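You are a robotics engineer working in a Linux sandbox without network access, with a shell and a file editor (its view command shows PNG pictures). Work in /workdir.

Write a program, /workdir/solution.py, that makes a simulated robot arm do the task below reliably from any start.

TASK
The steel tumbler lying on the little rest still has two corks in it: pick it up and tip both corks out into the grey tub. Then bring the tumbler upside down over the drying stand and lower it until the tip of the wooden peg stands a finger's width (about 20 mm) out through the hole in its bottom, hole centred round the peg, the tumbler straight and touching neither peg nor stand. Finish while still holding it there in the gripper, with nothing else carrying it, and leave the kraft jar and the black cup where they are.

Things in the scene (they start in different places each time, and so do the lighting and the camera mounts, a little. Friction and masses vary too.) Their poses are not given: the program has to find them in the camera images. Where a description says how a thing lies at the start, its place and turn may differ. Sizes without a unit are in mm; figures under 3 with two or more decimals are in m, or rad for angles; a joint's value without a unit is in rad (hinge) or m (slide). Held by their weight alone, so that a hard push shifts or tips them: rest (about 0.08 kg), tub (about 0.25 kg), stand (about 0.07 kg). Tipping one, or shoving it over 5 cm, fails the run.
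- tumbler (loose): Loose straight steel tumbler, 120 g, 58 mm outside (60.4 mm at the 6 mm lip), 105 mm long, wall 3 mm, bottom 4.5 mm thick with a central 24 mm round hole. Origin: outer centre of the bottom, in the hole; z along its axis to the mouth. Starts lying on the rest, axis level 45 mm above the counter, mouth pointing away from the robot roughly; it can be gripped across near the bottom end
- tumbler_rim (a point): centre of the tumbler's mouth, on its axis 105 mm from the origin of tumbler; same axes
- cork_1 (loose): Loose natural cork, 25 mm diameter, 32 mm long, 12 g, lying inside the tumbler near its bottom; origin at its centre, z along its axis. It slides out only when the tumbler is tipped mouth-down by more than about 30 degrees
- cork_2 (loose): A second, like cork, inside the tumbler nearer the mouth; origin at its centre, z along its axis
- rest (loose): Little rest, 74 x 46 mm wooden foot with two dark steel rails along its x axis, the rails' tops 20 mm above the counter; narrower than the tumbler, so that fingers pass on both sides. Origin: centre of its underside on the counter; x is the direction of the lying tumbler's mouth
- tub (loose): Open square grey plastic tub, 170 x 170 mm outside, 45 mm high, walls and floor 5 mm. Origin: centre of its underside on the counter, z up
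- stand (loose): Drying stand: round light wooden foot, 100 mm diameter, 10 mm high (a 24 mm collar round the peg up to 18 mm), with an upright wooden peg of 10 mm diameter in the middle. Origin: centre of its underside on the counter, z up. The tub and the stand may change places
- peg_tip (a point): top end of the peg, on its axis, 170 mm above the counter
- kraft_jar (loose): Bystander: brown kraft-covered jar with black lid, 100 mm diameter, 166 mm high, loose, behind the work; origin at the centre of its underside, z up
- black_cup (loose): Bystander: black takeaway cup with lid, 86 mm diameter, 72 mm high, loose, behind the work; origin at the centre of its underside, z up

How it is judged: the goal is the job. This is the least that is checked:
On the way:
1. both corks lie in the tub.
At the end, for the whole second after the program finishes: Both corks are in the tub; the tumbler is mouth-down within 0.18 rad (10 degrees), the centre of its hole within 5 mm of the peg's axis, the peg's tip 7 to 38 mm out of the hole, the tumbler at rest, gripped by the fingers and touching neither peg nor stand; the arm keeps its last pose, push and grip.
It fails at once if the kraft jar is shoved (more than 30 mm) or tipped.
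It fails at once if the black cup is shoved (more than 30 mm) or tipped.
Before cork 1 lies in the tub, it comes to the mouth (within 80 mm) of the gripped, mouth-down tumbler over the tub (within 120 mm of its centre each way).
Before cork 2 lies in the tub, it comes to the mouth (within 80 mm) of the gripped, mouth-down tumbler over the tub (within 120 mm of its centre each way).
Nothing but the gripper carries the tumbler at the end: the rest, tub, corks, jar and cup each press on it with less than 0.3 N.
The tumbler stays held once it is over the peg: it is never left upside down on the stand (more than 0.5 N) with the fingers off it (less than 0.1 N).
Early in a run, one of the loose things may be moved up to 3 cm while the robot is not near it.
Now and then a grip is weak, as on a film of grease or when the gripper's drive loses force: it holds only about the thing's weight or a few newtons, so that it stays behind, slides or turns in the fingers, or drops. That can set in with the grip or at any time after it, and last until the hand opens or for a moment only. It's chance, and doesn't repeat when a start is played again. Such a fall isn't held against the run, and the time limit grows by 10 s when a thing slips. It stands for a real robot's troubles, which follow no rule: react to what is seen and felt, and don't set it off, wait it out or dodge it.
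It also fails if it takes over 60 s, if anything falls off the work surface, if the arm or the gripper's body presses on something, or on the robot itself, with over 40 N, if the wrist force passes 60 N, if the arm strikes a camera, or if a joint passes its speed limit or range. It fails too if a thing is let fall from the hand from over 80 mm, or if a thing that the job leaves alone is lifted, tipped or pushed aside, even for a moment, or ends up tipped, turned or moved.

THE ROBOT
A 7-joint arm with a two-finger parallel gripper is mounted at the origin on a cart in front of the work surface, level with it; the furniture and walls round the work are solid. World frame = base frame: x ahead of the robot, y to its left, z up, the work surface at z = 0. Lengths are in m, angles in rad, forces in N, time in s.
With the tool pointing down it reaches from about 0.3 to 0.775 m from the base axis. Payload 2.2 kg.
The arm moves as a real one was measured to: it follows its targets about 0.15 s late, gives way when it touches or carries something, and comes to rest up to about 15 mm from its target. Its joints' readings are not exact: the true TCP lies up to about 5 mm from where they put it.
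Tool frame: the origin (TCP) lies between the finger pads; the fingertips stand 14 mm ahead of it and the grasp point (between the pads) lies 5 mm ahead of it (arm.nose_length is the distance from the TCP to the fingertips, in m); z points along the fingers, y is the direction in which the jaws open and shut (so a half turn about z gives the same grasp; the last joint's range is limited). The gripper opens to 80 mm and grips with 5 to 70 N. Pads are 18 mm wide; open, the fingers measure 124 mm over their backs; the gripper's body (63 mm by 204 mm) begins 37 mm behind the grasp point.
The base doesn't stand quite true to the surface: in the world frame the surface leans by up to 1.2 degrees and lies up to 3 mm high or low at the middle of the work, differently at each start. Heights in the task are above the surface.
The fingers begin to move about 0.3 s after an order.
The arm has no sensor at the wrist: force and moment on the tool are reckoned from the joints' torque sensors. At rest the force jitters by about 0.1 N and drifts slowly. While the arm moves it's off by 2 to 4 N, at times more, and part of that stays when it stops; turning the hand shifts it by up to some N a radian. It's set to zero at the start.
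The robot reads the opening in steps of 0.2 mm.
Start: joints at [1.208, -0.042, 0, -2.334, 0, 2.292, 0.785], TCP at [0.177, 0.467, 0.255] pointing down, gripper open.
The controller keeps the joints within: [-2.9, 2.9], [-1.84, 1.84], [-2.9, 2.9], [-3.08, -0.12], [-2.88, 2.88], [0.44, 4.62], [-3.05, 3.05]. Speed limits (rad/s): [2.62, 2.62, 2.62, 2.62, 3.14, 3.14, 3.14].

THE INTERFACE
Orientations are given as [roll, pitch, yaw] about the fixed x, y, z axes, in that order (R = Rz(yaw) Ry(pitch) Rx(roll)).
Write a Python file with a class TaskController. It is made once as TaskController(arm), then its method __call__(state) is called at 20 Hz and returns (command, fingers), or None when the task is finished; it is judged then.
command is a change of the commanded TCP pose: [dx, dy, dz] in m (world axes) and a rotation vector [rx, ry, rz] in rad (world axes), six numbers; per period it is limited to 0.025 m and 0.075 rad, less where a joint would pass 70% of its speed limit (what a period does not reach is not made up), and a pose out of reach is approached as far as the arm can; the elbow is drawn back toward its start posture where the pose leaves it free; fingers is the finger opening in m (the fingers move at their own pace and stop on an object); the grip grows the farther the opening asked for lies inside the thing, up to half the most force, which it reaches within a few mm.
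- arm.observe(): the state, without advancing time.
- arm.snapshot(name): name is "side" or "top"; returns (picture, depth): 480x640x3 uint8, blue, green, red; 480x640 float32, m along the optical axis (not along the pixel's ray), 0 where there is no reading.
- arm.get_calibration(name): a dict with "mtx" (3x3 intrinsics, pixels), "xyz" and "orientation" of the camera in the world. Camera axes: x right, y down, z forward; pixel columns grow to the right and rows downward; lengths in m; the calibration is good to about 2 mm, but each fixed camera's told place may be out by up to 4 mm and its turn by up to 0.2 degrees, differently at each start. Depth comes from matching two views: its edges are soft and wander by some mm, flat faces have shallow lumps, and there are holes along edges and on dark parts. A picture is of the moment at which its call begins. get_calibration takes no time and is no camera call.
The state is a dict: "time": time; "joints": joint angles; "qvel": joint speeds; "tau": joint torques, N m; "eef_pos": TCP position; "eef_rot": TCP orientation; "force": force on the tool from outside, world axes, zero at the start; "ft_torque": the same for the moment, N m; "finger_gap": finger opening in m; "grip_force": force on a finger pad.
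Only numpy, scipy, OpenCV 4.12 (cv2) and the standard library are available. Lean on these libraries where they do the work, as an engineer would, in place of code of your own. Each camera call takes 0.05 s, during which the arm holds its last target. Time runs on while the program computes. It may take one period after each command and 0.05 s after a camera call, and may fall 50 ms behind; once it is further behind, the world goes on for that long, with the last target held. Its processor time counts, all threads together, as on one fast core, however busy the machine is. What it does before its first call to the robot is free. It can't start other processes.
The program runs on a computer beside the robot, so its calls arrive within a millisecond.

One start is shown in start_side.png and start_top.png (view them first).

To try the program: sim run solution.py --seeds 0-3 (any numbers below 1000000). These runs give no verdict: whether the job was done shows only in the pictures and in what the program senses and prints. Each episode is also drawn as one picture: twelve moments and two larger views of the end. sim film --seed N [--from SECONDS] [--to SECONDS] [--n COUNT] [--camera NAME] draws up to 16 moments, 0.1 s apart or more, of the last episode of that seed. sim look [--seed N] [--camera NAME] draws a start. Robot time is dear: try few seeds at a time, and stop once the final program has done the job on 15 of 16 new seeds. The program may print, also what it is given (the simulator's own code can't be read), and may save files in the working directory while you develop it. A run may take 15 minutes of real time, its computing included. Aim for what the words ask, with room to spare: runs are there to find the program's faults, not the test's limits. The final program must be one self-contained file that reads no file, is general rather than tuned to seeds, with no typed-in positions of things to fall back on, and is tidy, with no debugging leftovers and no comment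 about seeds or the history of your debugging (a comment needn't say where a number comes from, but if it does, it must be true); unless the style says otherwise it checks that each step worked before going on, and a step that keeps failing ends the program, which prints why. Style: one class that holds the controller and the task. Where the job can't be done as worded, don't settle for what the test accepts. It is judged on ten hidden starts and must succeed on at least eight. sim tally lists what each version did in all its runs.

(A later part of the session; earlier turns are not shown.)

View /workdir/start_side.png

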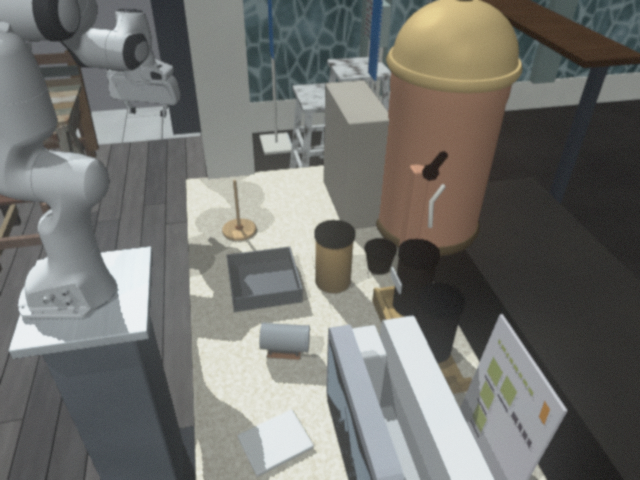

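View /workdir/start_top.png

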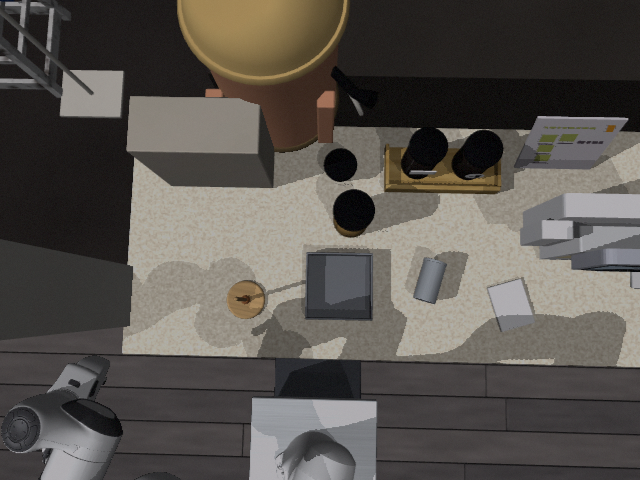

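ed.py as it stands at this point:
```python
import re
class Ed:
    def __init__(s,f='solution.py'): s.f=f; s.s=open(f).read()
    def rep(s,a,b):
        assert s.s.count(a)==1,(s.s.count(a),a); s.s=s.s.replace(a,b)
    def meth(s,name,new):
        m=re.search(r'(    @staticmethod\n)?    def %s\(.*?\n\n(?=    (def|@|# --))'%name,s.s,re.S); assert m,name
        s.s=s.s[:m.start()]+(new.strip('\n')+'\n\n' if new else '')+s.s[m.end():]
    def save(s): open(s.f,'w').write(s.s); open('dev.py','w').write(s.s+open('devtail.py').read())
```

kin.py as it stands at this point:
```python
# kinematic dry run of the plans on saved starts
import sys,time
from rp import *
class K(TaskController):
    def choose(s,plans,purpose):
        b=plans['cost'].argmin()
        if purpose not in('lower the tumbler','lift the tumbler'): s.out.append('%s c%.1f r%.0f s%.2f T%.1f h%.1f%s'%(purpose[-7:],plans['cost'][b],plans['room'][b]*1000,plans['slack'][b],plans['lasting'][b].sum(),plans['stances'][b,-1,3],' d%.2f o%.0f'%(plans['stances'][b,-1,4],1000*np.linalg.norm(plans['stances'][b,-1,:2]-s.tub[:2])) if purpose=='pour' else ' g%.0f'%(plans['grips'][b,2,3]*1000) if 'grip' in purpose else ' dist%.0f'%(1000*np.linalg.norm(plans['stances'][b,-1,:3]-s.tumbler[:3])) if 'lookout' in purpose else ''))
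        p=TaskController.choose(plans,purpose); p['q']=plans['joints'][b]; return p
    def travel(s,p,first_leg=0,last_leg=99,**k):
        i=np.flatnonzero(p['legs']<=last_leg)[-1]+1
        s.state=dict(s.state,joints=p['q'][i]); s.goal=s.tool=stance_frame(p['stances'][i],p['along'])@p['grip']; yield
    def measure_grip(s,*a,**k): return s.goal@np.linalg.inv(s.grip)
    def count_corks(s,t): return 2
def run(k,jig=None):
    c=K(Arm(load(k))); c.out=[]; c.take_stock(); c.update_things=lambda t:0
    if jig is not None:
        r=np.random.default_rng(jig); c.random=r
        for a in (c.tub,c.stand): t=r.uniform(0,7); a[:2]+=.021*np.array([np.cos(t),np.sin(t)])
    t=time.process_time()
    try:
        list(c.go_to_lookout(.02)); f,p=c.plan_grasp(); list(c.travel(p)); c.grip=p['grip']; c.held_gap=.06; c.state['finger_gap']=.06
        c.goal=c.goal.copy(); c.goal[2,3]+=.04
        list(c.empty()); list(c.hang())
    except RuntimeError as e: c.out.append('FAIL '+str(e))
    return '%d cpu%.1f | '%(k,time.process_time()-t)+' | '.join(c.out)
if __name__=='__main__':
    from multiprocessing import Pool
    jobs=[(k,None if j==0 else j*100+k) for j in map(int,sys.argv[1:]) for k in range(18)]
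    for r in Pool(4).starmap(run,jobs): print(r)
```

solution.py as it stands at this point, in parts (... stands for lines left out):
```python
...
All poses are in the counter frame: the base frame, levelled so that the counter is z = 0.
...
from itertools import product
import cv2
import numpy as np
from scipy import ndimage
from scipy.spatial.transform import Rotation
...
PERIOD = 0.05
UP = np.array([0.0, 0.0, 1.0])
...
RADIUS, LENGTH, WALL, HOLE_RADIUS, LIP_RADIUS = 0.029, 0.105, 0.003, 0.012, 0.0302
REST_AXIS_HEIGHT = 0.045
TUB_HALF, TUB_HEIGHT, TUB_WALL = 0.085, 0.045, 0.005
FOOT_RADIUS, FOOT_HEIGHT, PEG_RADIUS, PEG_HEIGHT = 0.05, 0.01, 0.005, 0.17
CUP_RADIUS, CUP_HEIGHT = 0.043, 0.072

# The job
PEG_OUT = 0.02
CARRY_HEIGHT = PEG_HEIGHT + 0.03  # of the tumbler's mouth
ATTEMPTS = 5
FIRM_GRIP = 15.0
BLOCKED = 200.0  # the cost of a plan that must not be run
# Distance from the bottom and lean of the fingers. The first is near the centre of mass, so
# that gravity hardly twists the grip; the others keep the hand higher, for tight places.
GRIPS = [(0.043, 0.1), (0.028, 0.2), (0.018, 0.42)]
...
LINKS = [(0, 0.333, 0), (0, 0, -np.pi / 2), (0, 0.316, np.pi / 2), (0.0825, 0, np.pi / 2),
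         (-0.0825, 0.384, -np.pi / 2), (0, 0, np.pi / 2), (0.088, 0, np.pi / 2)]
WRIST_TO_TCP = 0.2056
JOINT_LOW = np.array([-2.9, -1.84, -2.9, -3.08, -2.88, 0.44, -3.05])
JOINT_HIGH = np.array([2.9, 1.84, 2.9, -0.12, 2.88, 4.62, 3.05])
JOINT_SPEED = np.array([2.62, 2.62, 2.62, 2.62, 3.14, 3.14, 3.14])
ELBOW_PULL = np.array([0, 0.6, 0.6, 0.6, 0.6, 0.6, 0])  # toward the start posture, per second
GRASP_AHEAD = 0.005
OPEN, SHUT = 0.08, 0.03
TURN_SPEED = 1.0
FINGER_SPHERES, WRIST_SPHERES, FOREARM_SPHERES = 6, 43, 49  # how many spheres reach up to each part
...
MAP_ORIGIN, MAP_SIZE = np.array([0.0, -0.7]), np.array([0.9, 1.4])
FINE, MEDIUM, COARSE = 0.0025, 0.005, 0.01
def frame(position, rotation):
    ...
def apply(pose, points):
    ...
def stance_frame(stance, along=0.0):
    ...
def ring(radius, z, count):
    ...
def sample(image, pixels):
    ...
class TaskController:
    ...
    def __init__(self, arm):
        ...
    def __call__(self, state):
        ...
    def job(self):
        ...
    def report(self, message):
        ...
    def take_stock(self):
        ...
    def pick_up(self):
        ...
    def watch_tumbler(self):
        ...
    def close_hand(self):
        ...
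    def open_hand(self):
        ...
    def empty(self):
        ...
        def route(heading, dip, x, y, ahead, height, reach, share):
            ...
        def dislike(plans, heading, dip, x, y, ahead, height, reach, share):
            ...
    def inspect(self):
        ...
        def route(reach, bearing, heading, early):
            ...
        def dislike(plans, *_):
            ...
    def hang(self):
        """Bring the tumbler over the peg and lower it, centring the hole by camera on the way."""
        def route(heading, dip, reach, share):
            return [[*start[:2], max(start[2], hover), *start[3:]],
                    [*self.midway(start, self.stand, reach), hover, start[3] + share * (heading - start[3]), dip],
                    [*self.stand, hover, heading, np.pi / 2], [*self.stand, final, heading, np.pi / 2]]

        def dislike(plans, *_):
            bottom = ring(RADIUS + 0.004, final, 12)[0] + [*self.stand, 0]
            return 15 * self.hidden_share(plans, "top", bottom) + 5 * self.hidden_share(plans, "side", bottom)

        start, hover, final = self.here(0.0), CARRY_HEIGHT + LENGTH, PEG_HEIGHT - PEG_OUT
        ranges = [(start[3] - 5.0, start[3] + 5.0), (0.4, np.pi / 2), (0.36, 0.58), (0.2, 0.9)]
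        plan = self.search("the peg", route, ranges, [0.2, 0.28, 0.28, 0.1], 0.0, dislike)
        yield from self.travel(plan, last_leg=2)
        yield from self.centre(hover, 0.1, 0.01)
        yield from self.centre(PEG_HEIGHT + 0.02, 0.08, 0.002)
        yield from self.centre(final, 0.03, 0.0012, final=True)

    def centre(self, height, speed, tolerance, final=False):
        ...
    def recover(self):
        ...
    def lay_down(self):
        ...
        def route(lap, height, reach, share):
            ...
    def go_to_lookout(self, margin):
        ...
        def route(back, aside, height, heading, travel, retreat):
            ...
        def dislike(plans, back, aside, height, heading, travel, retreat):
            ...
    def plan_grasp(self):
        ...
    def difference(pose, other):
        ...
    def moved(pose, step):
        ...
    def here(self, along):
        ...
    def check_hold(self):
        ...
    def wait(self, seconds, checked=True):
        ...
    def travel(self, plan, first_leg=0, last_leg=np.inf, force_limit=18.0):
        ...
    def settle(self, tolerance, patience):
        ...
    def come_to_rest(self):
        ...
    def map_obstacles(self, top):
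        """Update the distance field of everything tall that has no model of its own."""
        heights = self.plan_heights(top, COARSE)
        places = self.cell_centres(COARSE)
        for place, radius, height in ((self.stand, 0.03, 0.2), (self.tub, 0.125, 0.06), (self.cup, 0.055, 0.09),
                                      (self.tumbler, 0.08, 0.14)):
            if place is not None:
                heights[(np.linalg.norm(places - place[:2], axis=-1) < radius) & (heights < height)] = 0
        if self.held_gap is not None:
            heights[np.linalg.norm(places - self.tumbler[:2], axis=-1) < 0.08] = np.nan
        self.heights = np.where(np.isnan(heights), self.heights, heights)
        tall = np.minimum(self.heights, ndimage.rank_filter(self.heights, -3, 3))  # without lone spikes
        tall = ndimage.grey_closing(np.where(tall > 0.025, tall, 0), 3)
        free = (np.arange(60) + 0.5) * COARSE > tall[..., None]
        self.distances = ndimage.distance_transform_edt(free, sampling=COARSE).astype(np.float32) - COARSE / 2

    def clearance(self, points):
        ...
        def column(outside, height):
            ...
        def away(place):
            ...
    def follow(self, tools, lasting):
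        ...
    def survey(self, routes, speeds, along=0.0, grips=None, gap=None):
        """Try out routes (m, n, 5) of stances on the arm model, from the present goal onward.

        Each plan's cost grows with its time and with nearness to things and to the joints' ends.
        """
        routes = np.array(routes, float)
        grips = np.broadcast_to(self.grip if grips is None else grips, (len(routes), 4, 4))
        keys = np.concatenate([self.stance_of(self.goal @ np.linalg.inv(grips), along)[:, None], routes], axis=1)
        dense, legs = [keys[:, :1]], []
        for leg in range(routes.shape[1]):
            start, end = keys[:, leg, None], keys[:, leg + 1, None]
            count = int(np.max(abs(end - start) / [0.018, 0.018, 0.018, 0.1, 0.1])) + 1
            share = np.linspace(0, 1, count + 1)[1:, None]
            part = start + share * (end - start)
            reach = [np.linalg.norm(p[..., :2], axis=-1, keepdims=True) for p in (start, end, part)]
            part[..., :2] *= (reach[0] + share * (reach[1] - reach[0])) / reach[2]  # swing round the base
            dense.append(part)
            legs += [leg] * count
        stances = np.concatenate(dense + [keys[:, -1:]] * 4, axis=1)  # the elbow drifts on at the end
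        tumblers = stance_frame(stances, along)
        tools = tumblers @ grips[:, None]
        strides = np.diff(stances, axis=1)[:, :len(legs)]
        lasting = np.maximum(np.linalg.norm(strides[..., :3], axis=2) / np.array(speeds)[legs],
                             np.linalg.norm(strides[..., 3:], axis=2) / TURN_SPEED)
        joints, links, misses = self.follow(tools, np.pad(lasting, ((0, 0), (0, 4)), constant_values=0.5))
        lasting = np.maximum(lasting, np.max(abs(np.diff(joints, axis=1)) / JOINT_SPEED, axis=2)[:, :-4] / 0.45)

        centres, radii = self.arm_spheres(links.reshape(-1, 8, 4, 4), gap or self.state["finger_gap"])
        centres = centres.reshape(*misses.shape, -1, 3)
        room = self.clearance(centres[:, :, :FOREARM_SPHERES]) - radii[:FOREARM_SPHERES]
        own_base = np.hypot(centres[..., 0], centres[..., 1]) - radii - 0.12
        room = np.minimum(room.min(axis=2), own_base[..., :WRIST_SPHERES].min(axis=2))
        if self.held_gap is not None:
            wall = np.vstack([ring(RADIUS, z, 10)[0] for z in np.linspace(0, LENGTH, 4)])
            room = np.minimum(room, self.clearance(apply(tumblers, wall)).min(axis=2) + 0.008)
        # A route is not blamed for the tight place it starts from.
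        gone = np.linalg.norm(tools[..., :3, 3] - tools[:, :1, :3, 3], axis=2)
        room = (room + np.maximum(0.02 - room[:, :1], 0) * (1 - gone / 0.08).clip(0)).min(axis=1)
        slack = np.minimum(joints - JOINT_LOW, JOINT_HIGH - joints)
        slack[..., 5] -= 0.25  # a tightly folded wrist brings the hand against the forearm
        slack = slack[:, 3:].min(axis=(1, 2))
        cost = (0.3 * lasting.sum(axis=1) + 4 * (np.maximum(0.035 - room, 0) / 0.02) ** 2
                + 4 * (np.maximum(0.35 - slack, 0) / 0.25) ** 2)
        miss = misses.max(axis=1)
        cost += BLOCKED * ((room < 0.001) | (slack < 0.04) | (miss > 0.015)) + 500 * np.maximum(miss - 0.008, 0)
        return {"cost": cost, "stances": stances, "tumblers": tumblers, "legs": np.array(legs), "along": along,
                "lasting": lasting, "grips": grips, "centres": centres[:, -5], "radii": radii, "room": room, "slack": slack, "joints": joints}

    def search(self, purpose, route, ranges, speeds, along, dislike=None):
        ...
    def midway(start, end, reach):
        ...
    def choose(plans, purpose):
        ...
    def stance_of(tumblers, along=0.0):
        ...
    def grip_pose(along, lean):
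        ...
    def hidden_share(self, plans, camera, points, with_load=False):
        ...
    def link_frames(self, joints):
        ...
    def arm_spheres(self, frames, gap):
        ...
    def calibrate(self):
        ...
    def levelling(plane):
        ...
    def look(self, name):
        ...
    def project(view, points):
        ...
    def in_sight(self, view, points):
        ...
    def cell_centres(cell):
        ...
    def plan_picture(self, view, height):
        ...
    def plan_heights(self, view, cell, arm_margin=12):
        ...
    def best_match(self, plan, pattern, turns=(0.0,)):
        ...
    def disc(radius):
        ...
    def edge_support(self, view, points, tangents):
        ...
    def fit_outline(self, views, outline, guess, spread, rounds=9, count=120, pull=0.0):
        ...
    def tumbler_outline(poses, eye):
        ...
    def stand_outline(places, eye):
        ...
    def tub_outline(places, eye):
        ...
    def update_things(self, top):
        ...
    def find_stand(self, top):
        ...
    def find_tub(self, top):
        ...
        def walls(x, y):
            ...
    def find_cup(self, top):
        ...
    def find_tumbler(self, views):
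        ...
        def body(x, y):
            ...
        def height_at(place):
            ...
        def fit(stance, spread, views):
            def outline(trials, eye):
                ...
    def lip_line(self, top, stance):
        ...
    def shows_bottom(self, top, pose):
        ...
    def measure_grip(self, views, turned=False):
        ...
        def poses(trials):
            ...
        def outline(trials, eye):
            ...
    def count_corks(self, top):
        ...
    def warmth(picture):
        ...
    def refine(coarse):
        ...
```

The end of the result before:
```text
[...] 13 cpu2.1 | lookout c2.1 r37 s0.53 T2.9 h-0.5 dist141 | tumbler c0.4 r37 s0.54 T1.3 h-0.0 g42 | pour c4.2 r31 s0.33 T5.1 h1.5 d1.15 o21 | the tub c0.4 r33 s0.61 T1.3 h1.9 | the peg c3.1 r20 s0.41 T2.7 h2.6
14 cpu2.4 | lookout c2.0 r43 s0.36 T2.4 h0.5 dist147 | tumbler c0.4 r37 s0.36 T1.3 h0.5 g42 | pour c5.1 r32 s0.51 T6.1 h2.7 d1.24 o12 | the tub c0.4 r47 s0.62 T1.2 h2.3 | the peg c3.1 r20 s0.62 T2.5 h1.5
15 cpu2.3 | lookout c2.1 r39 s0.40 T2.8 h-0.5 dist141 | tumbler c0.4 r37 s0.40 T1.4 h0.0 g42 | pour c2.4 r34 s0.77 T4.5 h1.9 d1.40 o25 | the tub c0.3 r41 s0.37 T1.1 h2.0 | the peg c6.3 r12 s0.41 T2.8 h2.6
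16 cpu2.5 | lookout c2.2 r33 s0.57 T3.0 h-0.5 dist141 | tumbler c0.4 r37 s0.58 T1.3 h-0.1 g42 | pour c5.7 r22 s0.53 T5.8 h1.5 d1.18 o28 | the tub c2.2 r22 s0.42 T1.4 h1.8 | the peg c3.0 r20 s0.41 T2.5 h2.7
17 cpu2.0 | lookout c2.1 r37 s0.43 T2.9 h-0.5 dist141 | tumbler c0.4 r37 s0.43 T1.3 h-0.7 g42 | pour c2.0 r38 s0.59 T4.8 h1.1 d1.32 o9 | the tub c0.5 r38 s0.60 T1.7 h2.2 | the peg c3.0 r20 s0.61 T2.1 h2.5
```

```bash
cd /workdir; python3 - <<'E'
from ed import *
e=Ed()
a=e.s.index("        room = self.clearance(centres[:, :, :FOREARM"); b=e.s.index("        miss = misses.max(axis=1)")
e.s=e.s[:a]+'''        gaps = self.clearance(centres[:, :, :FOREARM_SPHERES]) - radii[:FOREARM_SPHERES]
        own_base = (np.hypot(centres[..., 0], centres[..., 1]) - radii - 0.12)[..., :WRIST_SPHERES]
        body = np.minimum(gaps[..., FINGER_SPHERES:].min(axis=2), own_base.min(axis=2))
        tips = gaps[..., :FINGER_SPHERES].min(axis=2)
        if self.held_gap is not None:
            wall = np.vstack([ring(RADIUS, z, 10)[0] for z in np.linspace(0, LENGTH, 4)])
            tips = np.minimum(tips, self.clearance(apply(tumblers, wall)).min(axis=2))
        # A route is not blamed for the tight place it starts from.
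        leaving = (1 - np.linalg.norm(tools[..., :3, 3] - tools[:, :1, :3, 3], axis=2) / 0.08).clip(0)
        body, tips = ((part + np.maximum(0.02 - part[:, :1], 0) * leaving).min(axis=1) for part in (body, tips))
        room = np.minimum(body, tips)
        slack = np.minimum(joints - JOINT_LOW, JOINT_HIGH - joints)
        slack[..., 5] -= 0.25  # a tightly folded wrist brings the hand against the forearm
        slack = slack[:, 3:].min(axis=(1, 2))
        cramped = np.maximum(0.035 - np.minimum(body, tips + 0.015), 0)
        bent_back = np.maximum(joints[..., 5].max(axis=1) - 3.2, 0)  # a dead end for later moves
        cost = (0.3 * lasting.sum(axis=1) + 4 * (cramped / 0.02) ** 2 + 10 * bent_back
                + 4 * (np.maximum(0.35 - slack, 0) / 0.25) ** 2)
'''+e.s[b:]
e.rep('''        def route(heading, dip, reach, share):
            return [[*start[:2], max(start[2], hover), *start[3:]],
''','''        def route(heading, first_dip, dip, reach, share):
            return [[*start[:2], max(start[2], hover), start[3], min(first_dip, np.pi / 2)],
''')
e.rep("(start[3] - 5.0, start[3] + 5.0), (0.4, np.pi / 2),","(start[3] - 5.0, start[3] + 5.0), (0.4, 2.5), (0.4, np.pi / 2),")
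e.save()
E
export OMP_NUM_THREADS=1 OPENBLAS_NUM_THREADS=1; python3 kin.py 0 1 2 | grep -v done | cut -d'|' -f1,3-
```

```text
0 cpu2.5 | tumbler c11.0 r9 s0.55 T1.6 h0.3 g15 | pour c4.4 r18 s0.62 T4.3 h1.5 d1.50 o15 | the tub c0.4 r60 s0.46 T1.2 h1.8 | the peg c3.9 r20 s0.44 T2.8 h2.8
1 cpu2.1 | tumbler c0.4 r37 s0.41 T1.4 h-0.0 g42 | pour c3.8 r19 s0.52 T6.0 h2.7 d1.08 o22 | the tub c0.5 r38 s0.48 T1.6 h1.8 | the peg c1.0 r20 s0.47 T2.6 h2.5
2 cpu2.0 | tumbler c0.4 r37 s0.59 T1.4 h-0.4 g42 | pour c2.5 r32 s0.35 T4.3 h-1.5 d1.13 o14 | the tub c0.7 r56 s0.60 T2.3 h-3.2 | the peg c2.7 r8 s0.31 T3.6 h4.0
3 cpu2.2 | tumbler c0.4 r37 s0.41 T1.4 h-0.0 g42 | pour c3.9 r34 s0.30 T5.1 h-1.0 d1.20 o21 | the tub c0.9 r27 s0.50 T2.9 h-3.2 | the peg c1.0 r20 s0.46 T2.7 h4.0
4 cpu2.0 | tumbler c0.4 r37 s0.48 T1.3 h-0.2 g42 | pour c2.1 r36 s0.64 T5.4 h2.3 d1.50 o6 | the tub c0.3 r60 s0.40 T1.0 h2.2 | the peg c0.9 r17 s0.40 T2.3 h2.7
5 cpu2.4 | tumbler c0.4 r37 s0.57 T1.4 h0.1 g42 | pour c4.7 r28 s0.43 T5.5 h-0.9 d1.26 o2 | the tub c0.9 r35 s0.48 T3.0 h-3.2 | the peg c1.2 r20 s0.35 T3.2 h3.9
6 cpu1.9 | tumbler c0.4 r32 s0.59 T1.4 h-0.3 g42 | pour c1.9 r32 s0.69 T4.9 h1.9 d1.45 o20 | the tub c0.4 r57 s0.55 T1.2 h1.8 | the peg c1.0 r15 s0.43 T2.7 h3.0
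7 cpu2.5 | tumbler c0.4 r37 s0.34 T1.4 h-0.1 g42 | pour c3.5 r28 s0.49 T5.4 h-1.6 d1.33 o10 | the tub c1.1 r28 s0.58 T2.0 h-3.1 | the peg c5.3 r6 s0.33 T4.1 h-2.2
8 cpu2.5 | tumbler c0.4 r37 s0.51 T1.4 h-0.1 g42 | pour c5.3 r27 s0.60 T6.8 h2.8 d1.32 o11 | the tub c0.4 r38 s0.49 T1.2 h2.6 | the peg c0.9 r20 s0.38 T2.3 h2.4
9 cpu2.7 | tumbler c6.7 r8 s0.51 T1.3 h0.3 g42 | pour c5.3 r13 s0.51 T6.5 h2.8 d1.27 o21 | the tub c0.5 r32 s0.39 T1.3 h2.4 | the peg c0.8 r19 s0.39 T2.0 h2.2
10 cpu1.9 | tumbler c2.5 r32 s0.58 T1.3 h0.1 g27 | pour c1.9 r33 s0.35 T4.2 h1.5 d1.28 o9 | the tub c0.3 r61 s0.55 T1.1 h1.7 | the peg c1.3 r17 s0.55 T2.8 h2.9
11 cpu1.9 | tumbler c0.4 r37 s0.34 T1.3 h-0.4 g42 | pour c2.6 r33 s0.37 T4.3 h-1.4 d1.20 o11 | the tub c0.7 r35 s0.55 T2.2 h-3.1 | the peg c1.5 r20 s0.33 T3.8 h-2.4
12 cpu1.9 | tumbler c0.4 r37 s0.36 T1.3 h-0.4 g42 | pour c2.0 r33 s0.46 T5.0 h2.1 d1.38 o14 | the tub c0.3 r37 s0.41 T1.1 h2.3 | the peg c0.9 r16 s0.41 T2.3 h2.7
13 cpu2.1 | tumbler c0.4 r37 s0.58 T1.3 h-0.0 g42 | pour c4.1 r40 s0.50 T6.4 h2.5 d1.50 o5 | the tub c0.3 r40 s0.52 T1.0 h2.6 | the peg c1.1 r20 s0.42 T2.8 h2.3
14 cpu2.7 | tumbler c0.4 r37 s0.39 T1.3 h0.5 g42 | pour c5.3 r28 s0.59 T6.0 h2.8 d1.30 o14 | the tub c0.3 r56 s0.45 T1.1 h2.9 | the peg c1.0 r19 s0.35 T2.8 h2.1
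15 cpu2.2 | tumbler c0.4 r37 s0.40 T1.4 h0.0 g42 | pour c2.4 r30 s0.77 T4.5 h1.9 d1.40 o25 | the tub c0.3 r41 s0.37 T1.1 h2.0 | the peg c3.7 r3 s0.37 T2.9 h2.6
16 cpu2.5 | tumbler c0.4 r37 s0.58 T1.3 h-0.1 g42 | pour c5.6 r24 s0.37 T6.1 h1.6 d1.17 o28 | the tub c1.1 r27 s0.56 T1.4 h1.8 | the peg c1.0 r15 s0.56 T2.6 h2.4
17 cpu2.0 | tumbler c0.4 r37 s0.43 T1.3 h-0.7 g42 | pour c2.0 r36 s0.59 T4.8 h1.1 d1.32 o9 | the tub c0.5 r38 s0.60 T1.7 h2.2 | the peg c0.9 r16 s0.49 T2.2 h2.8
0 cpu2.5 | tumbler c11.0 r9 s0.47 T1.7 h0.3 g15 | pour c4.4 r18 s0.55 T4.2 h1.3 d1.46 o15 | the tub c0.4 r44 s0.58 T1.2 h1.8 | the peg c3.8 r20 s0.58 T2.6 h2.7
1 cpu2.3 | tumbler c0.4 r37 s0.42 T1.3 h-0.0 g42 | pour c4.2 r24 s0.48 T6.6 h2.8 d1.31 o20 | the tub c0.4 r48 s0.66 T1.2 h2.2 | the peg c0.9 r19 s0.55 T2.2 h2.4
2 cpu1.9 | tumbler c0.4 r37 s0.55 T1.5 h-0.4 g42 | pour c2.1 r32 s0.33 T4.8 h-1.5 d1.40 o22 | the tub c0.7 r48 s0.63 T2.2 h-3.1 | the peg c1.5 r20 s0.41 T4.3 h-1.1
3 cpu2.6 | tumbler c0.4 r37 s0.44 T1.3 h-0.0 g42 | pour c5.3 r19 s0.59 T6.2 h2.9 d1.00 o23 | the tub c0.6 r31 s0.36 T1.3 h2.7 | the peg c1.0 r20 s0.36 T2.8 h2.3
4 cpu2.0 | tumbler c0.4 r37 s0.47 T1.4 h-0.2 g42 | pour c2.2 r37 s0.35 T4.2 h-1.3 d1.43 o6 | the tub c0.7 r48 s0.49 T2.4 h-3.1 | the peg c1.4 r20 s0.31 T3.5 h-2.4
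5 cpu2.2 | tumbler c0.4 r37 s0.56 T1.5 h0.1 g42 | pour c4.4 r30 s0.58 T5.3 h0.1 d1.00 o26 | the tub c0.7 r34 s0.37 T2.1 h1.3 | the peg c1.1 r19 s0.43 T2.8 h2.0
6 cpu2.1 | tumbler c0.4 r37 s0.61 T1.5 h-0.3 g42 | pour c2.0 r32 s0.42 T4.7 h-1.2 d1.48 o11 | the tub c0.7 r65 s0.36 T2.4 h-3.1 | the peg c2.8 r15 s0.23 T3.9 h-2.3
7 cpu2.6 | tumbler c0.4 r37 s0.47 T1.3 h-0.1 g42 | pour c3.3 r35 s0.56 T4.7 h-1.8 d1.20 o18 | the tub c0.6 r42 s0.40 T1.9 h-3.1 | the peg c3.8 r13 s0.32 T4.0 h-2.2
8 cpu2.6 | tumbler c0.4 r37 s0.56 T1.3 h-0.1 g42 | pour c5.3 r26 s0.86 T7.2 h2.9 d1.07 o10 | the tub c0.4 r34 s0.43 T1.3 h2.8 | the peg c0.9 r19 s0.36 T2.4 h2.4
9 cpu2.2 | tumbler c6.7 r8 s0.43 T1.4 h0.3 g42 | pour c4.4 r25 s0.53 T7.2 h2.9 d1.25 o22 | the tub c0.4 r37 s0.41 T1.3 h2.2 | the peg c0.8 r19 s0.41 T2.1 h2.1
10 cpu2.1 | tumbler c2.5 r32 s0.63 T1.4 h0.1 g27 | pour c2.1 r34 s0.39 T4.6 h-0.9 d1.47 o19 | the tub c0.8 r60 s0.43 T2.7 h-3.1 | the peg c3.3 r20 s0.51 T5.1 h-0.9
11 cpu2.1 | tumbler c0.4 r37 s0.33 T1.4 h-0.4 g42 | pour c3.7 r30 s0.41 T5.0 h-1.4 d1.47 o30 | the tub c0.8 r34 s0.38 T2.6 h-3.5 | the peg c1.6 r20 s0.33 T3.9 h3.9
12 cpu2.1 | tumbler c0.7 r37 s0.31 T2.1 h-0.4 g42 | pour c3.2 r32 s0.41 T3.9 h-1.2 d1.07 o25 | the tub c0.7 r43 s0.35 T2.5 h-3.1 | the peg c2.2 r16 s0.31 T3.9 h-2.4
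13 cpu2.2 | tumbler c0.4 r37 s0.66 T1.4 h-0.0 g42 | pour c4.4 r25 s0.72 T5.5 h1.6 d1.18 o33 | the tub c0.5 r32 s0.58 T1.3 h1.8 | the peg c1.0 r20 s0.49 T2.5 h2.4
14 cpu2.7 | tumbler c0.4 r37 s0.37 T1.4 h0.5 g42 | pour c6.0 r30 s0.32 T6.1 h2.8 d1.21 o14 | the tub c0.3 r48 s0.38 T1.2 h2.6 | the peg c0.9 r19 s0.37 T2.3 h2.1
15 cpu1.9 | tumbler c0.4 r37 s0.41 T1.4 h0.0 g42 | pour c2.5 r29 s0.77 T4.5 h1.8 d1.43 o23 | the tub c0.4 r33 s0.40 T1.2 h2.1 | the peg c0.9 r19 s0.40 T2.4 h2.8
16 cpu2.6 | tumbler c0.4 r37 s0.51 T1.5 h-0.1 g42 | pour c7.2 r26 s0.89 T7.0 h2.8 d1.00 o19 | the tub c0.4 r30 s0.41 T1.3 h3.0 | the peg c1.1 r17 s0.41 T2.9 h2.5
17 cpu1.8 | tumbler c0.4 r37 s0.37 T1.4 h-0.7 g42 | pour c1.9 r32 s0.33 T4.4 h-1.3 d1.45 o17 | the tub c0.7 r62 s0.57 T2.3 h-3.0 | the peg c2.0 r15 s0.27 T4.6 h-1.0
0 cpu2.7 | tumbler c11.0 r9 s0.53 T1.6 h0.3 g15 | pour c4.9 r18 s0.45 T4.4 h1.1 d1.38 o19 | the tub c0.4 r49 s0.46 T1.3 h1.0 | the peg c4.2 r20 s0.46 T3.6 h2.8
1 cpu2.3 | tumbler c0.4 r37 s0.46 T1.3 h-0.0 g42 | pour c3.4 r28 s0.30 T5.2 h-1.0 d1.19 o12 | the tub c0.8 r37 s0.36 T2.8 h-3.2 | the peg c1.1 r20 s0.35 T3.0 h3.8
2 cpu1.9 | tumbler c0.5 r37 s0.57 T1.5 h-0.4 g42 | pour c1.9 r33 s0.54 T4.7 h-1.1 d1.44 o8 | the tub c0.7 r56 s0.61 T2.5 h-3.1 | the peg c2.0 r12 s0.36 T4.2 h-1.0
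3 cpu2.3 | tumbler c0.4 r37 s0.48 T1.4 h-0.0 g42 | pour c3.9 r33 s0.42 T5.2 h-1.0 d1.00 o8 | the tub c0.9 r23 s0.42 T2.9 h-3.1 | the peg c1.1 r20 s0.35 T2.9 h-2.6
4 cpu2.0 | tumbler c0.4 r37 s0.47 T1.3 h-0.2 g42 | pour c2.1 r32 s0.61 T5.1 h1.8 d1.37 o12 | the tub c0.3 r56 s0.57 T1.0 h1.7 | the peg c1.0 r18 s0.57 T2.5 h2.6
5 cpu2.7 | tumbler c0.4 r37 s0.58 T1.3 h0.1 g42 | pour c5.7 r33 s0.48 T5.5 h-0.9 d1.09 o9 | the tub c0.9 r34 s0.44 T3.1 h-3.3 | the peg c1.2 r20 s0.33 T3.3 h3.9
6 cpu1.8 | tumbler c0.4 r28 s0.57 T1.4 h-0.3 g42 | pour c2.0 r34 s0.61 T5.5 h2.2 d1.50 o12 | the tub c0.3 r62 s0.43 T1.1 h1.8 | the peg c1.1 r15 s0.44 T3.0 h2.7
7 cpu2.4 | tumbler c0.4 r37 s0.33 T1.3 h-0.1 g42 | pour c3.7 r32 s0.37 T5.7 h-1.7 d1.47 o3 | the tub c0.7 r32 s0.60 T2.0 h-3.1 | the peg c3.6 r15 s0.34 T4.1 h4.1
8 cpu2.4 | tumbler c0.4 r37 s0.56 T1.3 h-0.1 g42 | pour c5.0 r31 s0.61 T7.6 h2.9 d1.23 o18 | the tub c0.4 r46 s0.44 T1.2 h2.5 | the peg c0.9 r19 s0.43 T2.4 h2.2
9 cpu2.4 | tumbler c6.7 r8 s0.39 T1.6 h0.3 g42 | pour c5.8 r16 s0.62 T5.6 h2.9 d1.18 o22 | the tub c1.6 r24 s0.59 T1.2 h2.4 | the peg c0.8 r19 s0.40 T2.0 h2.4
10 cpu1.9 | tumbler c2.5 r27 s0.53 T1.4 h0.1 g27 | pour c1.9 r33 s0.65 T4.7 h1.6 d1.40 o15 | the tub c0.4 r58 s0.59 T1.3 h1.7 | the peg c1.2 r20 s0.59 T2.5 h2.5
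11 cpu1.9 | tumbler c0.4 r37 s0.36 T1.3 h-0.4 g42 | pour c2.1 r34 s0.60 T4.8 h1.8 d1.44 o10 | the tub c0.3 r42 s0.65 T1.0 h1.6 | the peg c1.0 r20 s0.65 T2.6 h2.6
12 cpu1.8 | tumbler c0.6 r37 s0.41 T1.9 h-0.4 g42 | pour c2.0 r32 s0.34 T4.1 h-1.3 d1.24 o14 | the tub c0.7 r60 s0.56 T2.3 h-3.1 | the peg c2.7 r16 s0.21 T3.9 h-2.4
13 cpu1.8 | tumbler c0.4 r37 s0.67 T1.3 h-0.0 g42 | pour c3.0 r33 s0.64 T5.5 h1.7 d1.21 o8 | the tub c0.4 r35 s0.35 T1.3 h2.1 | the peg c1.0 r20 s0.36 T2.6 h2.2
14 cpu2.7 | tumbler c0.4 r37 s0.44 T1.4 h0.5 g42 | pour c5.4 r23 s0.48 T6.2 h2.8 d1.34 o9 | the tub c0.4 r41 s0.42 T1.2 h2.7 | the peg c0.9 r19 s0.36 T2.4 h1.9
15 cpu3.3 | tumbler c0.4 r37 s0.45 T1.3 h0.0 g42 | pour c4.2 r27 s0.66 T5.2 h2.1 d1.38 o24 | the tub c0.3 r44 s0.40 T1.1 h2.2 | the peg c204.8 r0 s0.40 T2.9 h2.7 | FAIL no free way to the peg
16 cpu2.6 | tumbler c0.4 r37 s0.55 T1.4 h-0.1 g42 | pour c7.4 r12 s0.63 T6.3 h2.9 d1.26 o14 | the tub c0.4 r44 s0.61 T1.2 h2.5 | the peg c1.0 r16 s0.47 T2.7 h2.7
17 cpu1.8 | tumbler c0.4 r37 s0.40 T1.4 h-0.7 g42 | pour c2.1 r33 s0.74 T5.1 h1.6 d1.36 o12 | the tub c0.4 r51 s0.35 T1.4 h1.4 | the peg c1.2 r20 s0.35 T3.3 h2.4
```

```bash
cd /workdir; python3 - <<'E'
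from ed import *
e=Ed()
e.rep("(self.stand, 0.03, 0.2)","(self.stand, 0.055, 0.2)")
e.rep('''        body, tips = ((part + np.maximum(0.02 - part[:, :1], 0) * leaving).min(axis=1) for part in (body, tips))
        room = np.minimum(body, tips)
''','''        body, tips = (part + np.maximum(0.02 - part[:, :1], 0) * leaving for part in (body, tips))
        room = np.minimum(body, tips).min(axis=1)
        # Fingers and tumbler are meant to come close to things, but only slowly.
        slow = np.pad(np.array(speeds)[legs] <= 0.1, (1, 4), mode="edge")
        cramped = np.maximum(0.035 - np.minimum(body, tips + 0.015 * slow).min(axis=1), 0)
''')
e.rep("        cramped = np.maximum(0.035 - np.minimum(body, tips + 0.015), 0)\n","")
e.rep("CARRY_HEIGHT = PEG_HEIGHT + 0.03","CARRY_HEIGHT = PEG_HEIGHT + 0.035")
e.save()
d=Ed('devtail.py')
d.rep("    def count_corks",'''    def settle(s,tol,pat):
        yield from super().settle(tol,pat)
        if tol==0.003:
            v=[s.look('top'),s.look('side')]
            r=s.fit_outline(v,lambda t,e:s.tumbler_outline(stance_frame(t,LENGTH/2),e),s.tumbler,[.001,.001,1e-6,1e-6,1e-6],4,40)
            s.report('  ready sup %s shown %s'%(r[1],r[2]))
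    def count_corks''');open('devtail.py','w').write(d.s); Ed().save()
E
export OMP_NUM_THREADS=1 OPENBLAS_NUM_THREADS=1; python3 kin.py 0 2 | grep -v done | awk -F'|' '{print $1,$4,$6,$7}';  sim run dev.py --seeds 2-5
```

```text
0 cpu3.0   pour c4.5 r18 s0.63 T4.5 h1.5 d1.50 o11   the peg c4.0 r20 s0.52 T3.1 h2.8 
1 cpu2.3   pour c3.4 r31 s0.43 T5.4 h-0.9 d1.29 o23   the peg c1.2 r20 s0.39 T3.3 h-2.5 
2 cpu2.0   pour c2.6 r32 s0.35 T4.3 h-1.5 d1.13 o14   the peg c1.5 r20 s0.31 T3.9 h3.9 
3 cpu2.5   pour c3.9 r34 s0.30 T5.1 h-1.0 d1.20 o21   the peg c1.2 r20 s0.35 T3.2 h3.7 
4 cpu2.0   pour c2.1 r36 s0.64 T5.4 h2.3 d1.50 o6   the peg c0.9 r20 s0.40 T2.3 h2.7 
5 cpu2.5   pour c5.4 r22 s0.42 T5.8 h-0.9 d1.46 o9   the peg c1.2 r20 s0.34 T3.4 h3.9 
6 cpu2.0   pour c1.6 r32 s0.50 T3.9 h-1.0 d1.44 o17   the peg c2.8 r20 s0.21 T4.4 h-2.3 
7 cpu2.4   pour c3.3 r31 s0.46 T5.1 h-1.7 d1.37 o21   the peg c3.6 r20 s0.35 T4.2 h-2.2 
8 cpu2.5   pour c5.6 r30 s0.29 T5.6 h-1.2 d1.24 o34   the peg c1.2 r20 s0.32 T3.2 h-2.3 
9 cpu2.9   pour c5.8 r26 s0.71 T6.9 h2.8 d1.14 o13   the peg c0.8 r19 s0.45 T2.0 h2.4 
10 cpu2.0   pour c2.0 r36 s0.47 T3.9 h0.9 d1.40 o18   the peg c1.4 r20 s0.48 T3.0 h2.6 
11 cpu2.0   pour c2.6 r33 s0.37 T4.3 h-1.4 d1.20 o11   the peg c1.5 r20 s0.32 T3.9 h-2.4 
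12 cpu1.9   pour c2.3 r37 s0.44 T4.1 h-1.3 d1.27 o13   the peg c2.3 r20 s0.29 T3.9 h-2.3 
13 cpu2.2   pour c3.3 r29 s0.82 T5.9 h1.6 d1.19 o17   the peg c1.0 r20 s0.54 T2.5 h2.0 
14 cpu2.5   pour c5.8 r40 s0.38 T6.4 h2.8 d1.50 o15   the peg c1.1 r19 s0.37 T2.9 h2.0 
15 cpu2.0   pour c2.5 r33 s0.77 T4.9 h2.1 d1.48 o11   the peg c1.0 r20 s0.42 T2.8 h2.8 
16 cpu2.4   pour c5.5 r25 s0.53 T5.2 h1.6 d1.04 o26   the peg c1.1 r20 s0.54 T2.9 h2.3 
17 cpu1.9   pour c2.0 r36 s0.59 T4.8 h1.1 d1.32 o9   the peg c0.9 r20 s0.49 T2.3 h2.8 
0 cpu2.7   pour c4.6 r18 s0.50 T4.3 h1.6 d1.44 o11   the peg c3.9 r20 s0.57 T2.7 h2.7 
1 cpu2.0   pour c4.1 r30 s0.70 T7.4 h2.8 d1.41 o26   the peg c1.0 r20 s0.41 T2.6 h2.6 
2 cpu1.8   pour c2.0 r32 s0.49 T4.6 h-1.3 d1.42 o12   the peg c1.5 r20 s0.40 T4.1 h5.2 
3 cpu2.2   pour c4.3 r34 s0.40 T5.6 h-1.0 d1.07 o20   the peg c1.2 r20 s0.38 T3.2 h3.7 
4 cpu1.8   pour c1.8 r35 s0.48 T4.1 h-0.8 d1.37 o12   the peg c1.8 r20 s0.42 T3.9 h-2.4 
5 cpu2.2   pour c5.5 r33 s0.61 T5.4 h-0.8 d1.00 o6   the peg c1.3 r19 s0.47 T3.5 h2.5 
6 cpu1.8   pour c2.0 r34 s0.61 T5.5 h2.2 d1.50 o12   the peg c1.1 r20 s0.44 T3.1 h3.0 
7 cpu2.2   pour c3.8 r36 s0.49 T4.9 h-1.7 d1.35 o7   the peg c3.5 r20 s0.35 T4.2 h-2.2 
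8 cpu2.6   pour c5.7 r30 s0.60 T6.2 h2.7 d1.11 o16   the peg c0.9 r20 s0.36 T2.2 h2.4 
9 cpu2.2   pour c5.5 r23 s0.53 T6.1 h2.9 d1.07 o14   the peg c0.8 r20 s0.38 T2.0 h2.1 
10 cpu1.7   pour c1.9 r38 s0.44 T4.0 h1.2 d1.43 o1   the peg c1.3 r20 s0.52 T2.9 h2.6 
11 cpu1.8   pour c2.1 r34 s0.60 T4.8 h1.8 d1.44 o10   the peg c1.0 r20 s0.64 T2.6 h2.6 
12 cpu1.8   pour c2.1 r34 s0.37 T4.0 h1.0 d1.27 o12   the peg c1.2 r20 s0.43 T3.2 h2.8 
13 cpu2.0   pour c3.1 r32 s0.53 T5.5 h1.6 d1.12 o9   the peg c1.0 r20 s0.40 T2.6 h2.2 
14 cpu2.6   pour c5.5 r23 s0.48 T6.2 h2.8 d1.34 o9   the peg c1.0 r19 s0.37 T2.5 h1.9 
15 cpu2.0   pour c3.8 r28 s0.58 T3.8 h-0.1 d1.00 o23   the peg c1.4 r19 s0.49 T4.0 h3.0 
16 cpu3.0   pour c7.7 r21 s0.64 T7.1 h2.8 d1.33 o19   the peg c1.0 r20 s0.45 T2.5 h2.5 
17 cpu1.8   pour c2.1 r32 s0.45 T4.9 h1.8 d1.27 o12   the peg c1.0 r20 s0.36 T2.7 h2.5 
seed 2: ran (34.69 s, 4.09 s of it while the program computed)
  peaks (forces smoothed over 0.04 s; joint_speed as a share of its limit): {'wrist_N': 3.21, 'joint_speed': 0.5}
  printed:
    0.1 s:   things cup:[ 0.716 -0.099] stand:[0.55 0.04] tub:[0.515 0.336 1.482]
    0.1 s:   tumbler (array([ 0.498, -0.264,  0.045, -0.01 ,  0.   ]), np.True_) sup [0.596] shown [1.]
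    0.1 s:   a lookout: cost 2.1 n=58/60 T=2.7 [ 0.39  -0.221  0.125 -0.491  0.   ] room 0.043 slack 0.41
    4.2 s:   things cup:2.5 stand:28.6 tub:0.1
    4.2 s:   tumbler (array([ 0.498, -0.264,  0.045, -0.009, -0.   ]), np.True_) sup [0.599] shown [1.]
    4.2 s:   grip the tumbler: cost 0.4 n=10/18 T=1.4 [ 0.498 -0.264  0.045 -0.009 -0.   ] room 0.037 slack 0.41
    6.5 s:   ready sup [0.605 0.439] shown [0.271 0.671]
    9.6 s:   lift the tumbler: cost 0.1 n=1/1 T=0.5 [ 0.498 -0.264  0.085 -0.009 -0.   ] room 0.020 slack 0.82
    10.4 s: GRIPFORCE 19.6 gap 0.0608
    10.4 s: GRIPFORCE 35.0 gap 0.0604
    10.8 s:   things cup:2.5 stand:0.0 tub:4.9
    10.8 s:   pour: cost 3.6 n=39/108 T=7.1 [0.518 0.334 0.095 2.898 1.212] room 0.028 slack 0.49
    19.6 s:   a view of the tub: cost 0.9 n=44/60 T=1.6 [0.353 0.106 0.205 1.972 1.571] room 0.029 slack 0.50
    22.2 s:   things cup:0.0 stand:0.0 tub:0.1
    22.2 s:   grip fit [ -2.2  -0.1  -3.3 -71. ] sup [0.64 0.41] shown [1.   0.98] -> grip [-4.5  0.1 45.9] miss [-207.2   38.3  314.5]
    22.2 s:   corks 2
    22.2 s:   the peg: cost 1.1 n=46/60 T=2.4 [0.56  0.067 0.15  2.535 1.571] room 0.020 slack 0.39
    25.5 s:   grip fit [ 0.2 -0.6  0.2 -0. ] sup [0.51 0.37] shown [0.96 0.97] -> grip [-4.7  0.7 45.7] miss [  2.4   0.8 308.3]
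    29.0 s:   grip fit [-0.   0.3 -0.9 -0. ] sup [0.56 0.33] shown [0.95 0.97] -> grip [-4.6  0.4 46.5] miss [ -0.3  -0.1 191.4]
    33.0 s:   grip fit [-0.2  0.4 -0.2  0. ] sup [0.56 0.33] shown [0.96 0.97] -> grip [-4.4  0.  46.8] miss [ -0.4  -0.2 150.2]
    33.0 s: done: hole 0.5 mm off the peg's axis, peg 20 mm out
    dump 49_26
seed 3: ran (35.18 s, 3.77 s of it while the program computed)
  peaks (forces smoothed over 0.04 s; joint_speed as a share of its limit): {'wrist_N': 2.95, 'joint_speed': 0.56}
  printed:
    0.1 s:   things cup:[ 0.599 -0.089] stand:[0.527 0.306] tub:[0.502 0.09  1.516]
    0.1 s:   tumbler (array([ 0.533, -0.364,  0.045,  0.294,  0.   ]), np.True_) sup [0.591] shown [1.]
    0.1 s:   a lookout: cost 2.7 n=58/60 T=2.9 [ 0.395 -0.268  0.125  0.151  0.   ] room 0.032 slack 0.52
    4.3 s:   things cup:0.0 stand:0.1 tub:0.1
    4.3 s:   tumbler (array([ 0.533, -0.365,  0.045,  0.299,  0.   ]), np.True_) sup [0.595] shown [1.]
    4.3 s:   grip the tumbler: cost 11.4 n=4/18 T=1.5 [ 0.533 -0.365  0.045  0.299  0.   ] room 0.009 slack 0.53
    6.8 s:   ready sup [0.561 0.239] shown [0.536 0.019]
    10.0 s:   lift the tumbler: cost 4.4 n=1/1 T=0.5 [ 0.533 -0.365  0.085  0.299  0.   ] room 0.014 slack 1.01
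    11.1 s:   things cup:0.0 stand:0.0 tub:19.6
    11.1 s:   pour: cost 4.0 n=65/108 T=4.7 [0.487 0.077 0.095 1.968 1.47 ] room 0.020 slack 0.59
    17.5 s:   a view of the tub: cost 0.4 n=49/60 T=1.4 [0.251 0.227 0.205 2.374 1.571] room 0.061 slack 0.40
    20.0 s:   things cup:0.0 stand:0.1 tub:0.2
    20.0 s:   grip fit [ 5.6  6.3 -1.5  0. ] sup [0.61 0.43] shown [0.99 0.96] -> grip [-12.   -6.3  16.7] miss [-275.6  -94.7  314.9]
    20.0 s:   corks 2
    20.0 s:   the peg: cost 1.3 n=44/60 T=2.6 [0.527 0.306 0.15  3.019 1.571] room 0.015 slack 0.39
    23.2 s:   grip fit [-7.4 -2.3  0.5  0. ] sup [0.54 0.4 ] shown [0.84 0.81] -> grip [-4.7 -4.  16.2] miss [ -7.9   3.1 309.7]
    26.5 s:   grip fit [-0.   2.4 -7.2 -0. ] sup [0.53 0.38] shown [0.84 0.81] -> grip [-4.6 -6.5 23.3] miss [  0.8  -1.7 197.2]
    28.3 s:   grip fit [-0.2 -1.4  5.2  0. ] sup [0.53 0.31] shown [0.82 0.79] -> grip [-4.4 -5.1 18.1] miss [ -0.1   1.3 184.5]
    32.0 s:   grip fit [ 0.5 -0.1 -0.4 -0. ] sup [0.52 0.43] shown [0.82 0.83] -> grip [-4.9 -5.  18.5] miss [  1.4   0.7 150.7]
    33.6 s:   grip fit [-0.   0.1 -0.2  0. ] sup [0.52 0.42] shown [0.82 0.83] -> grip [-4.9 -5.1 18.7] miss [  0.4   0.2 150.4]
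    33.6 s: done: hole 0.4 mm off the peg's axis, peg 20 mm out
    dump 53_36
seed 4: ran (34.47 s, 4.87 s of it while the program computed)
  peaks (forces smoothed over 0.04 s; joint_speed as a share of its limit): {'wrist_N': 3.13, 'joint_speed': 0.52}
  printed:
    0.1 s:   things cup:[ 0.676 -0.079] stand:[0.469 0.166] tub:[0.473 0.366 0.026]
    0.1 s:   tumbler (array([ 0.567, -0.218,  0.045,  0.062,  0.   ]), np.True_) sup [0.615] shown [1.]
    0.1 s:   a lookout: cost 2.3 n=59/60 T=2.7 [ 0.43  -0.236  0.129 -0.257  0.   ] room 0.037 slack 0.56
    4.2 s:   things cup:0.0 stand:0.0 tub:0.0
    4.2 s:   tumbler (array([ 0.566, -0.219,  0.045,  0.066,  0.   ]), np.True_) sup [0.605] shown [1.]
    4.2 s:   grip the tumbler: cost 0.4 n=11/18 T=1.4 [ 0.566 -0.219  0.045  0.066  0.   ] room 0.037 slack 0.57
    6.5 s:   ready sup [0.593 0.461] shown [0.229 0.83 ]
    9.2 s:   lift the tumbler: cost 0.1 n=1/1 T=0.5 [ 0.566 -0.219  0.085  0.066  0.   ] room 0.020 slack 0.99
    10.4 s:   things cup:0.0 stand:0.0 tub:18.1
    10.4 s:   pour: cost 9.5 n=25/108 T=6.5 [0.47  0.36  0.095 3.104 1.332] room 0.012 slack 0.84
    19.2 s:   a view of the tub: cost 2.7 n=44/60 T=1.4 [0.268 0.25  0.205 2.331 1.571] room 0.020 slack 0.54
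    21.7 s:   things cup:0.0 stand:0.0 tub:0.5
    21.7 s:   grip fit [-12.5   3.7  12.2   0. ] sup [0.59 0.33] shown [0.98 0.97] -> grip [ 5.6 -3.7 30.1] miss [-210.1   91.8  296.1]
    21.7 s:   corks 2
    21.7 s:   the peg: cost 5.3 n=57/108 T=2.5 [0.469 0.166 0.15  2.815 1.571] room 0.018 slack 0.40
    25.3 s:   grip fit [-0.3 -4.2  0.2  0. ] sup [0.53 0.33] shown [0.93 0.95] -> grip [ 5.9  0.5 30. ] miss [  3.6   5.4 307.6]
    28.7 s:   grip fit [ 0.1  1.5 -1.1 -0. ] sup [0.54 0.43] shown [0.94 0.95] -> grip [ 5.8 -1.  31.1] miss [  0.6  -0.8 190.9]
    32.9 s:   grip fit [-0.4  0.2 -0.  -0. ] sup [0.56 0.34] shown [0.93 0.94] -> grip [ 6.3 -1.2 31.2] miss [ -0.4  -0.1 150. ]
    32.9 s: done: hole 0.4 mm off the peg's axis, peg 20 mm out
    dump 56_21
seed 5: ran (43.61 s, 4.71 s of it while the program computed)
  peaks (forces smoothed over 0.04 s; joint_speed as a share of its limit): {'wrist_N': 2.73, 'joint_speed': 0.57}
  printed:
    0.1 s:   things cup:[ 0.706 -0.081] stand:[0.544 0.228] tub:[0.523 0.026 1.438]
    0.1 s:   tumbler (array([ 0.535, -0.23 ,  0.045, -0.179,  0.   ]), np.True_) sup [0.639] shown [1.]
    0.1 s:   a lookout: cost 2.0 n=58/60 T=2.6 [ 0.424 -0.196  0.125 -0.491  0.   ] room 0.040 slack 0.48
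    4.0 s:   things cup:0.0 stand:0.0 tub:22.3
    4.0 s:   tumbler (array([ 0.535, -0.23 ,  0.045, -0.18 ,  0.   ]), np.True_) sup [0.641] shown [1.]
    4.0 s:   grip the tumbler: cost 0.4 n=12/18 T=1.3 [ 0.535 -0.23   0.045 -0.18   0.   ] room 0.037 slack 0.48
    6.3 s:   ready sup [0.528 0.369] shown [0.172 0.536]
    9.4 s: no firm grip on the tumbler
    10.4 s:   a lookout: cost 2.1 n=56/60 T=2.4 [ 0.406 -0.234  0.132 -0.177  0.   ] room 0.036 slack 0.49
    13.7 s:   things cup:0.0 stand:0.1 tub:4.5
    13.7 s:   tumbler (array([ 0.536, -0.228,  0.045, -0.172,  0.   ]), np.True_) sup [0.643] shown [1.]
    13.7 s:   grip the tumbler: cost 0.4 n=12/18 T=1.4 [ 0.536 -0.228  0.045 -0.172  0.   ] room 0.037 slack 0.49
    16.0 s:   ready sup [0.526 0.357] shown [0.157 0.518]
    18.5 s:   lift the tumbler: cost 0.1 n=1/1 T=0.5 [ 0.536 -0.228  0.085 -0.172  0.   ] room 0.020 slack 0.88
    19.7 s:   things cup:0.0 stand:0.0 tub:4.6
    19.7 s:   pour: cost 2.5 n=49/60 T=4.5 [ 0.553  0.027  0.095 -1.593  1.5  ] room 0.032 slack 0.36
    25.6 s:   a view of the tub: cost 0.6 n=49/60 T=2.1 [ 0.402 -0.375  0.205 -3.045  1.571] room 0.042 slack 0.66
    28.7 s:   things cup:0.0 stand:0.0 tub:1.0
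    28.7 s:   grip fit [ 0.8 -3.5 -6.   0. ] sup [0.53 0.48] shown [0.98 0.98] -> grip [-7.7  3.5 48.3] miss [-141.5 -595.8  318.1]
    28.7 s:   corks 2
    28.7 s:   the peg: cost 2.5 n=37/60 T=3.9 [ 0.544  0.228  0.15  -2.446  1.571] room 0.017 slack 0.26
    33.3 s:   grip fit [-4.6  4.2  1.3  0. ] sup [0.52 0.39] shown [0.93 0.79] -> grip [-3.1 -0.7 47. ] miss [  2.2  -4.5 308.7]
    36.8 s:   grip fit [ 0.6 -0.3 -0.   0. ] sup [0.52 0.49] shown [0.93 0.8 ] -> grip [-3.7 -0.4 47. ] miss [  2.1   0.9 188.9]
    38.0 s:   grip fit [-0.2 -0.1  0.2 -0. ] sup [0.51 0.48] shown [0.93 0.8 ] -> grip [-3.5 -0.3 46.8] miss [ -0.4   0.5 190.1]
    41.9 s:   grip fit [ 0.3 -0.  -1.6  0. ] sup [0.51 0.45] shown [0.93 0.8 ] -> grip [-3.8 -0.3 48.5] miss [  0.    0.  152.1]
    41.9 s: done: hole 0.0 mm off the peg's axis, peg 18 mm out
    dump 53_22
seed 2 drawn, picture: /workdir/pics/film_29_2.png
seed 3 drawn, picture: /workdir/pics/film_29_3.png
seed 4 drawn, picture: /workdir/pics/film_29_4.png
seed 5 drawn, picture: /workdir/pics/film_29_5.png
4 run
```

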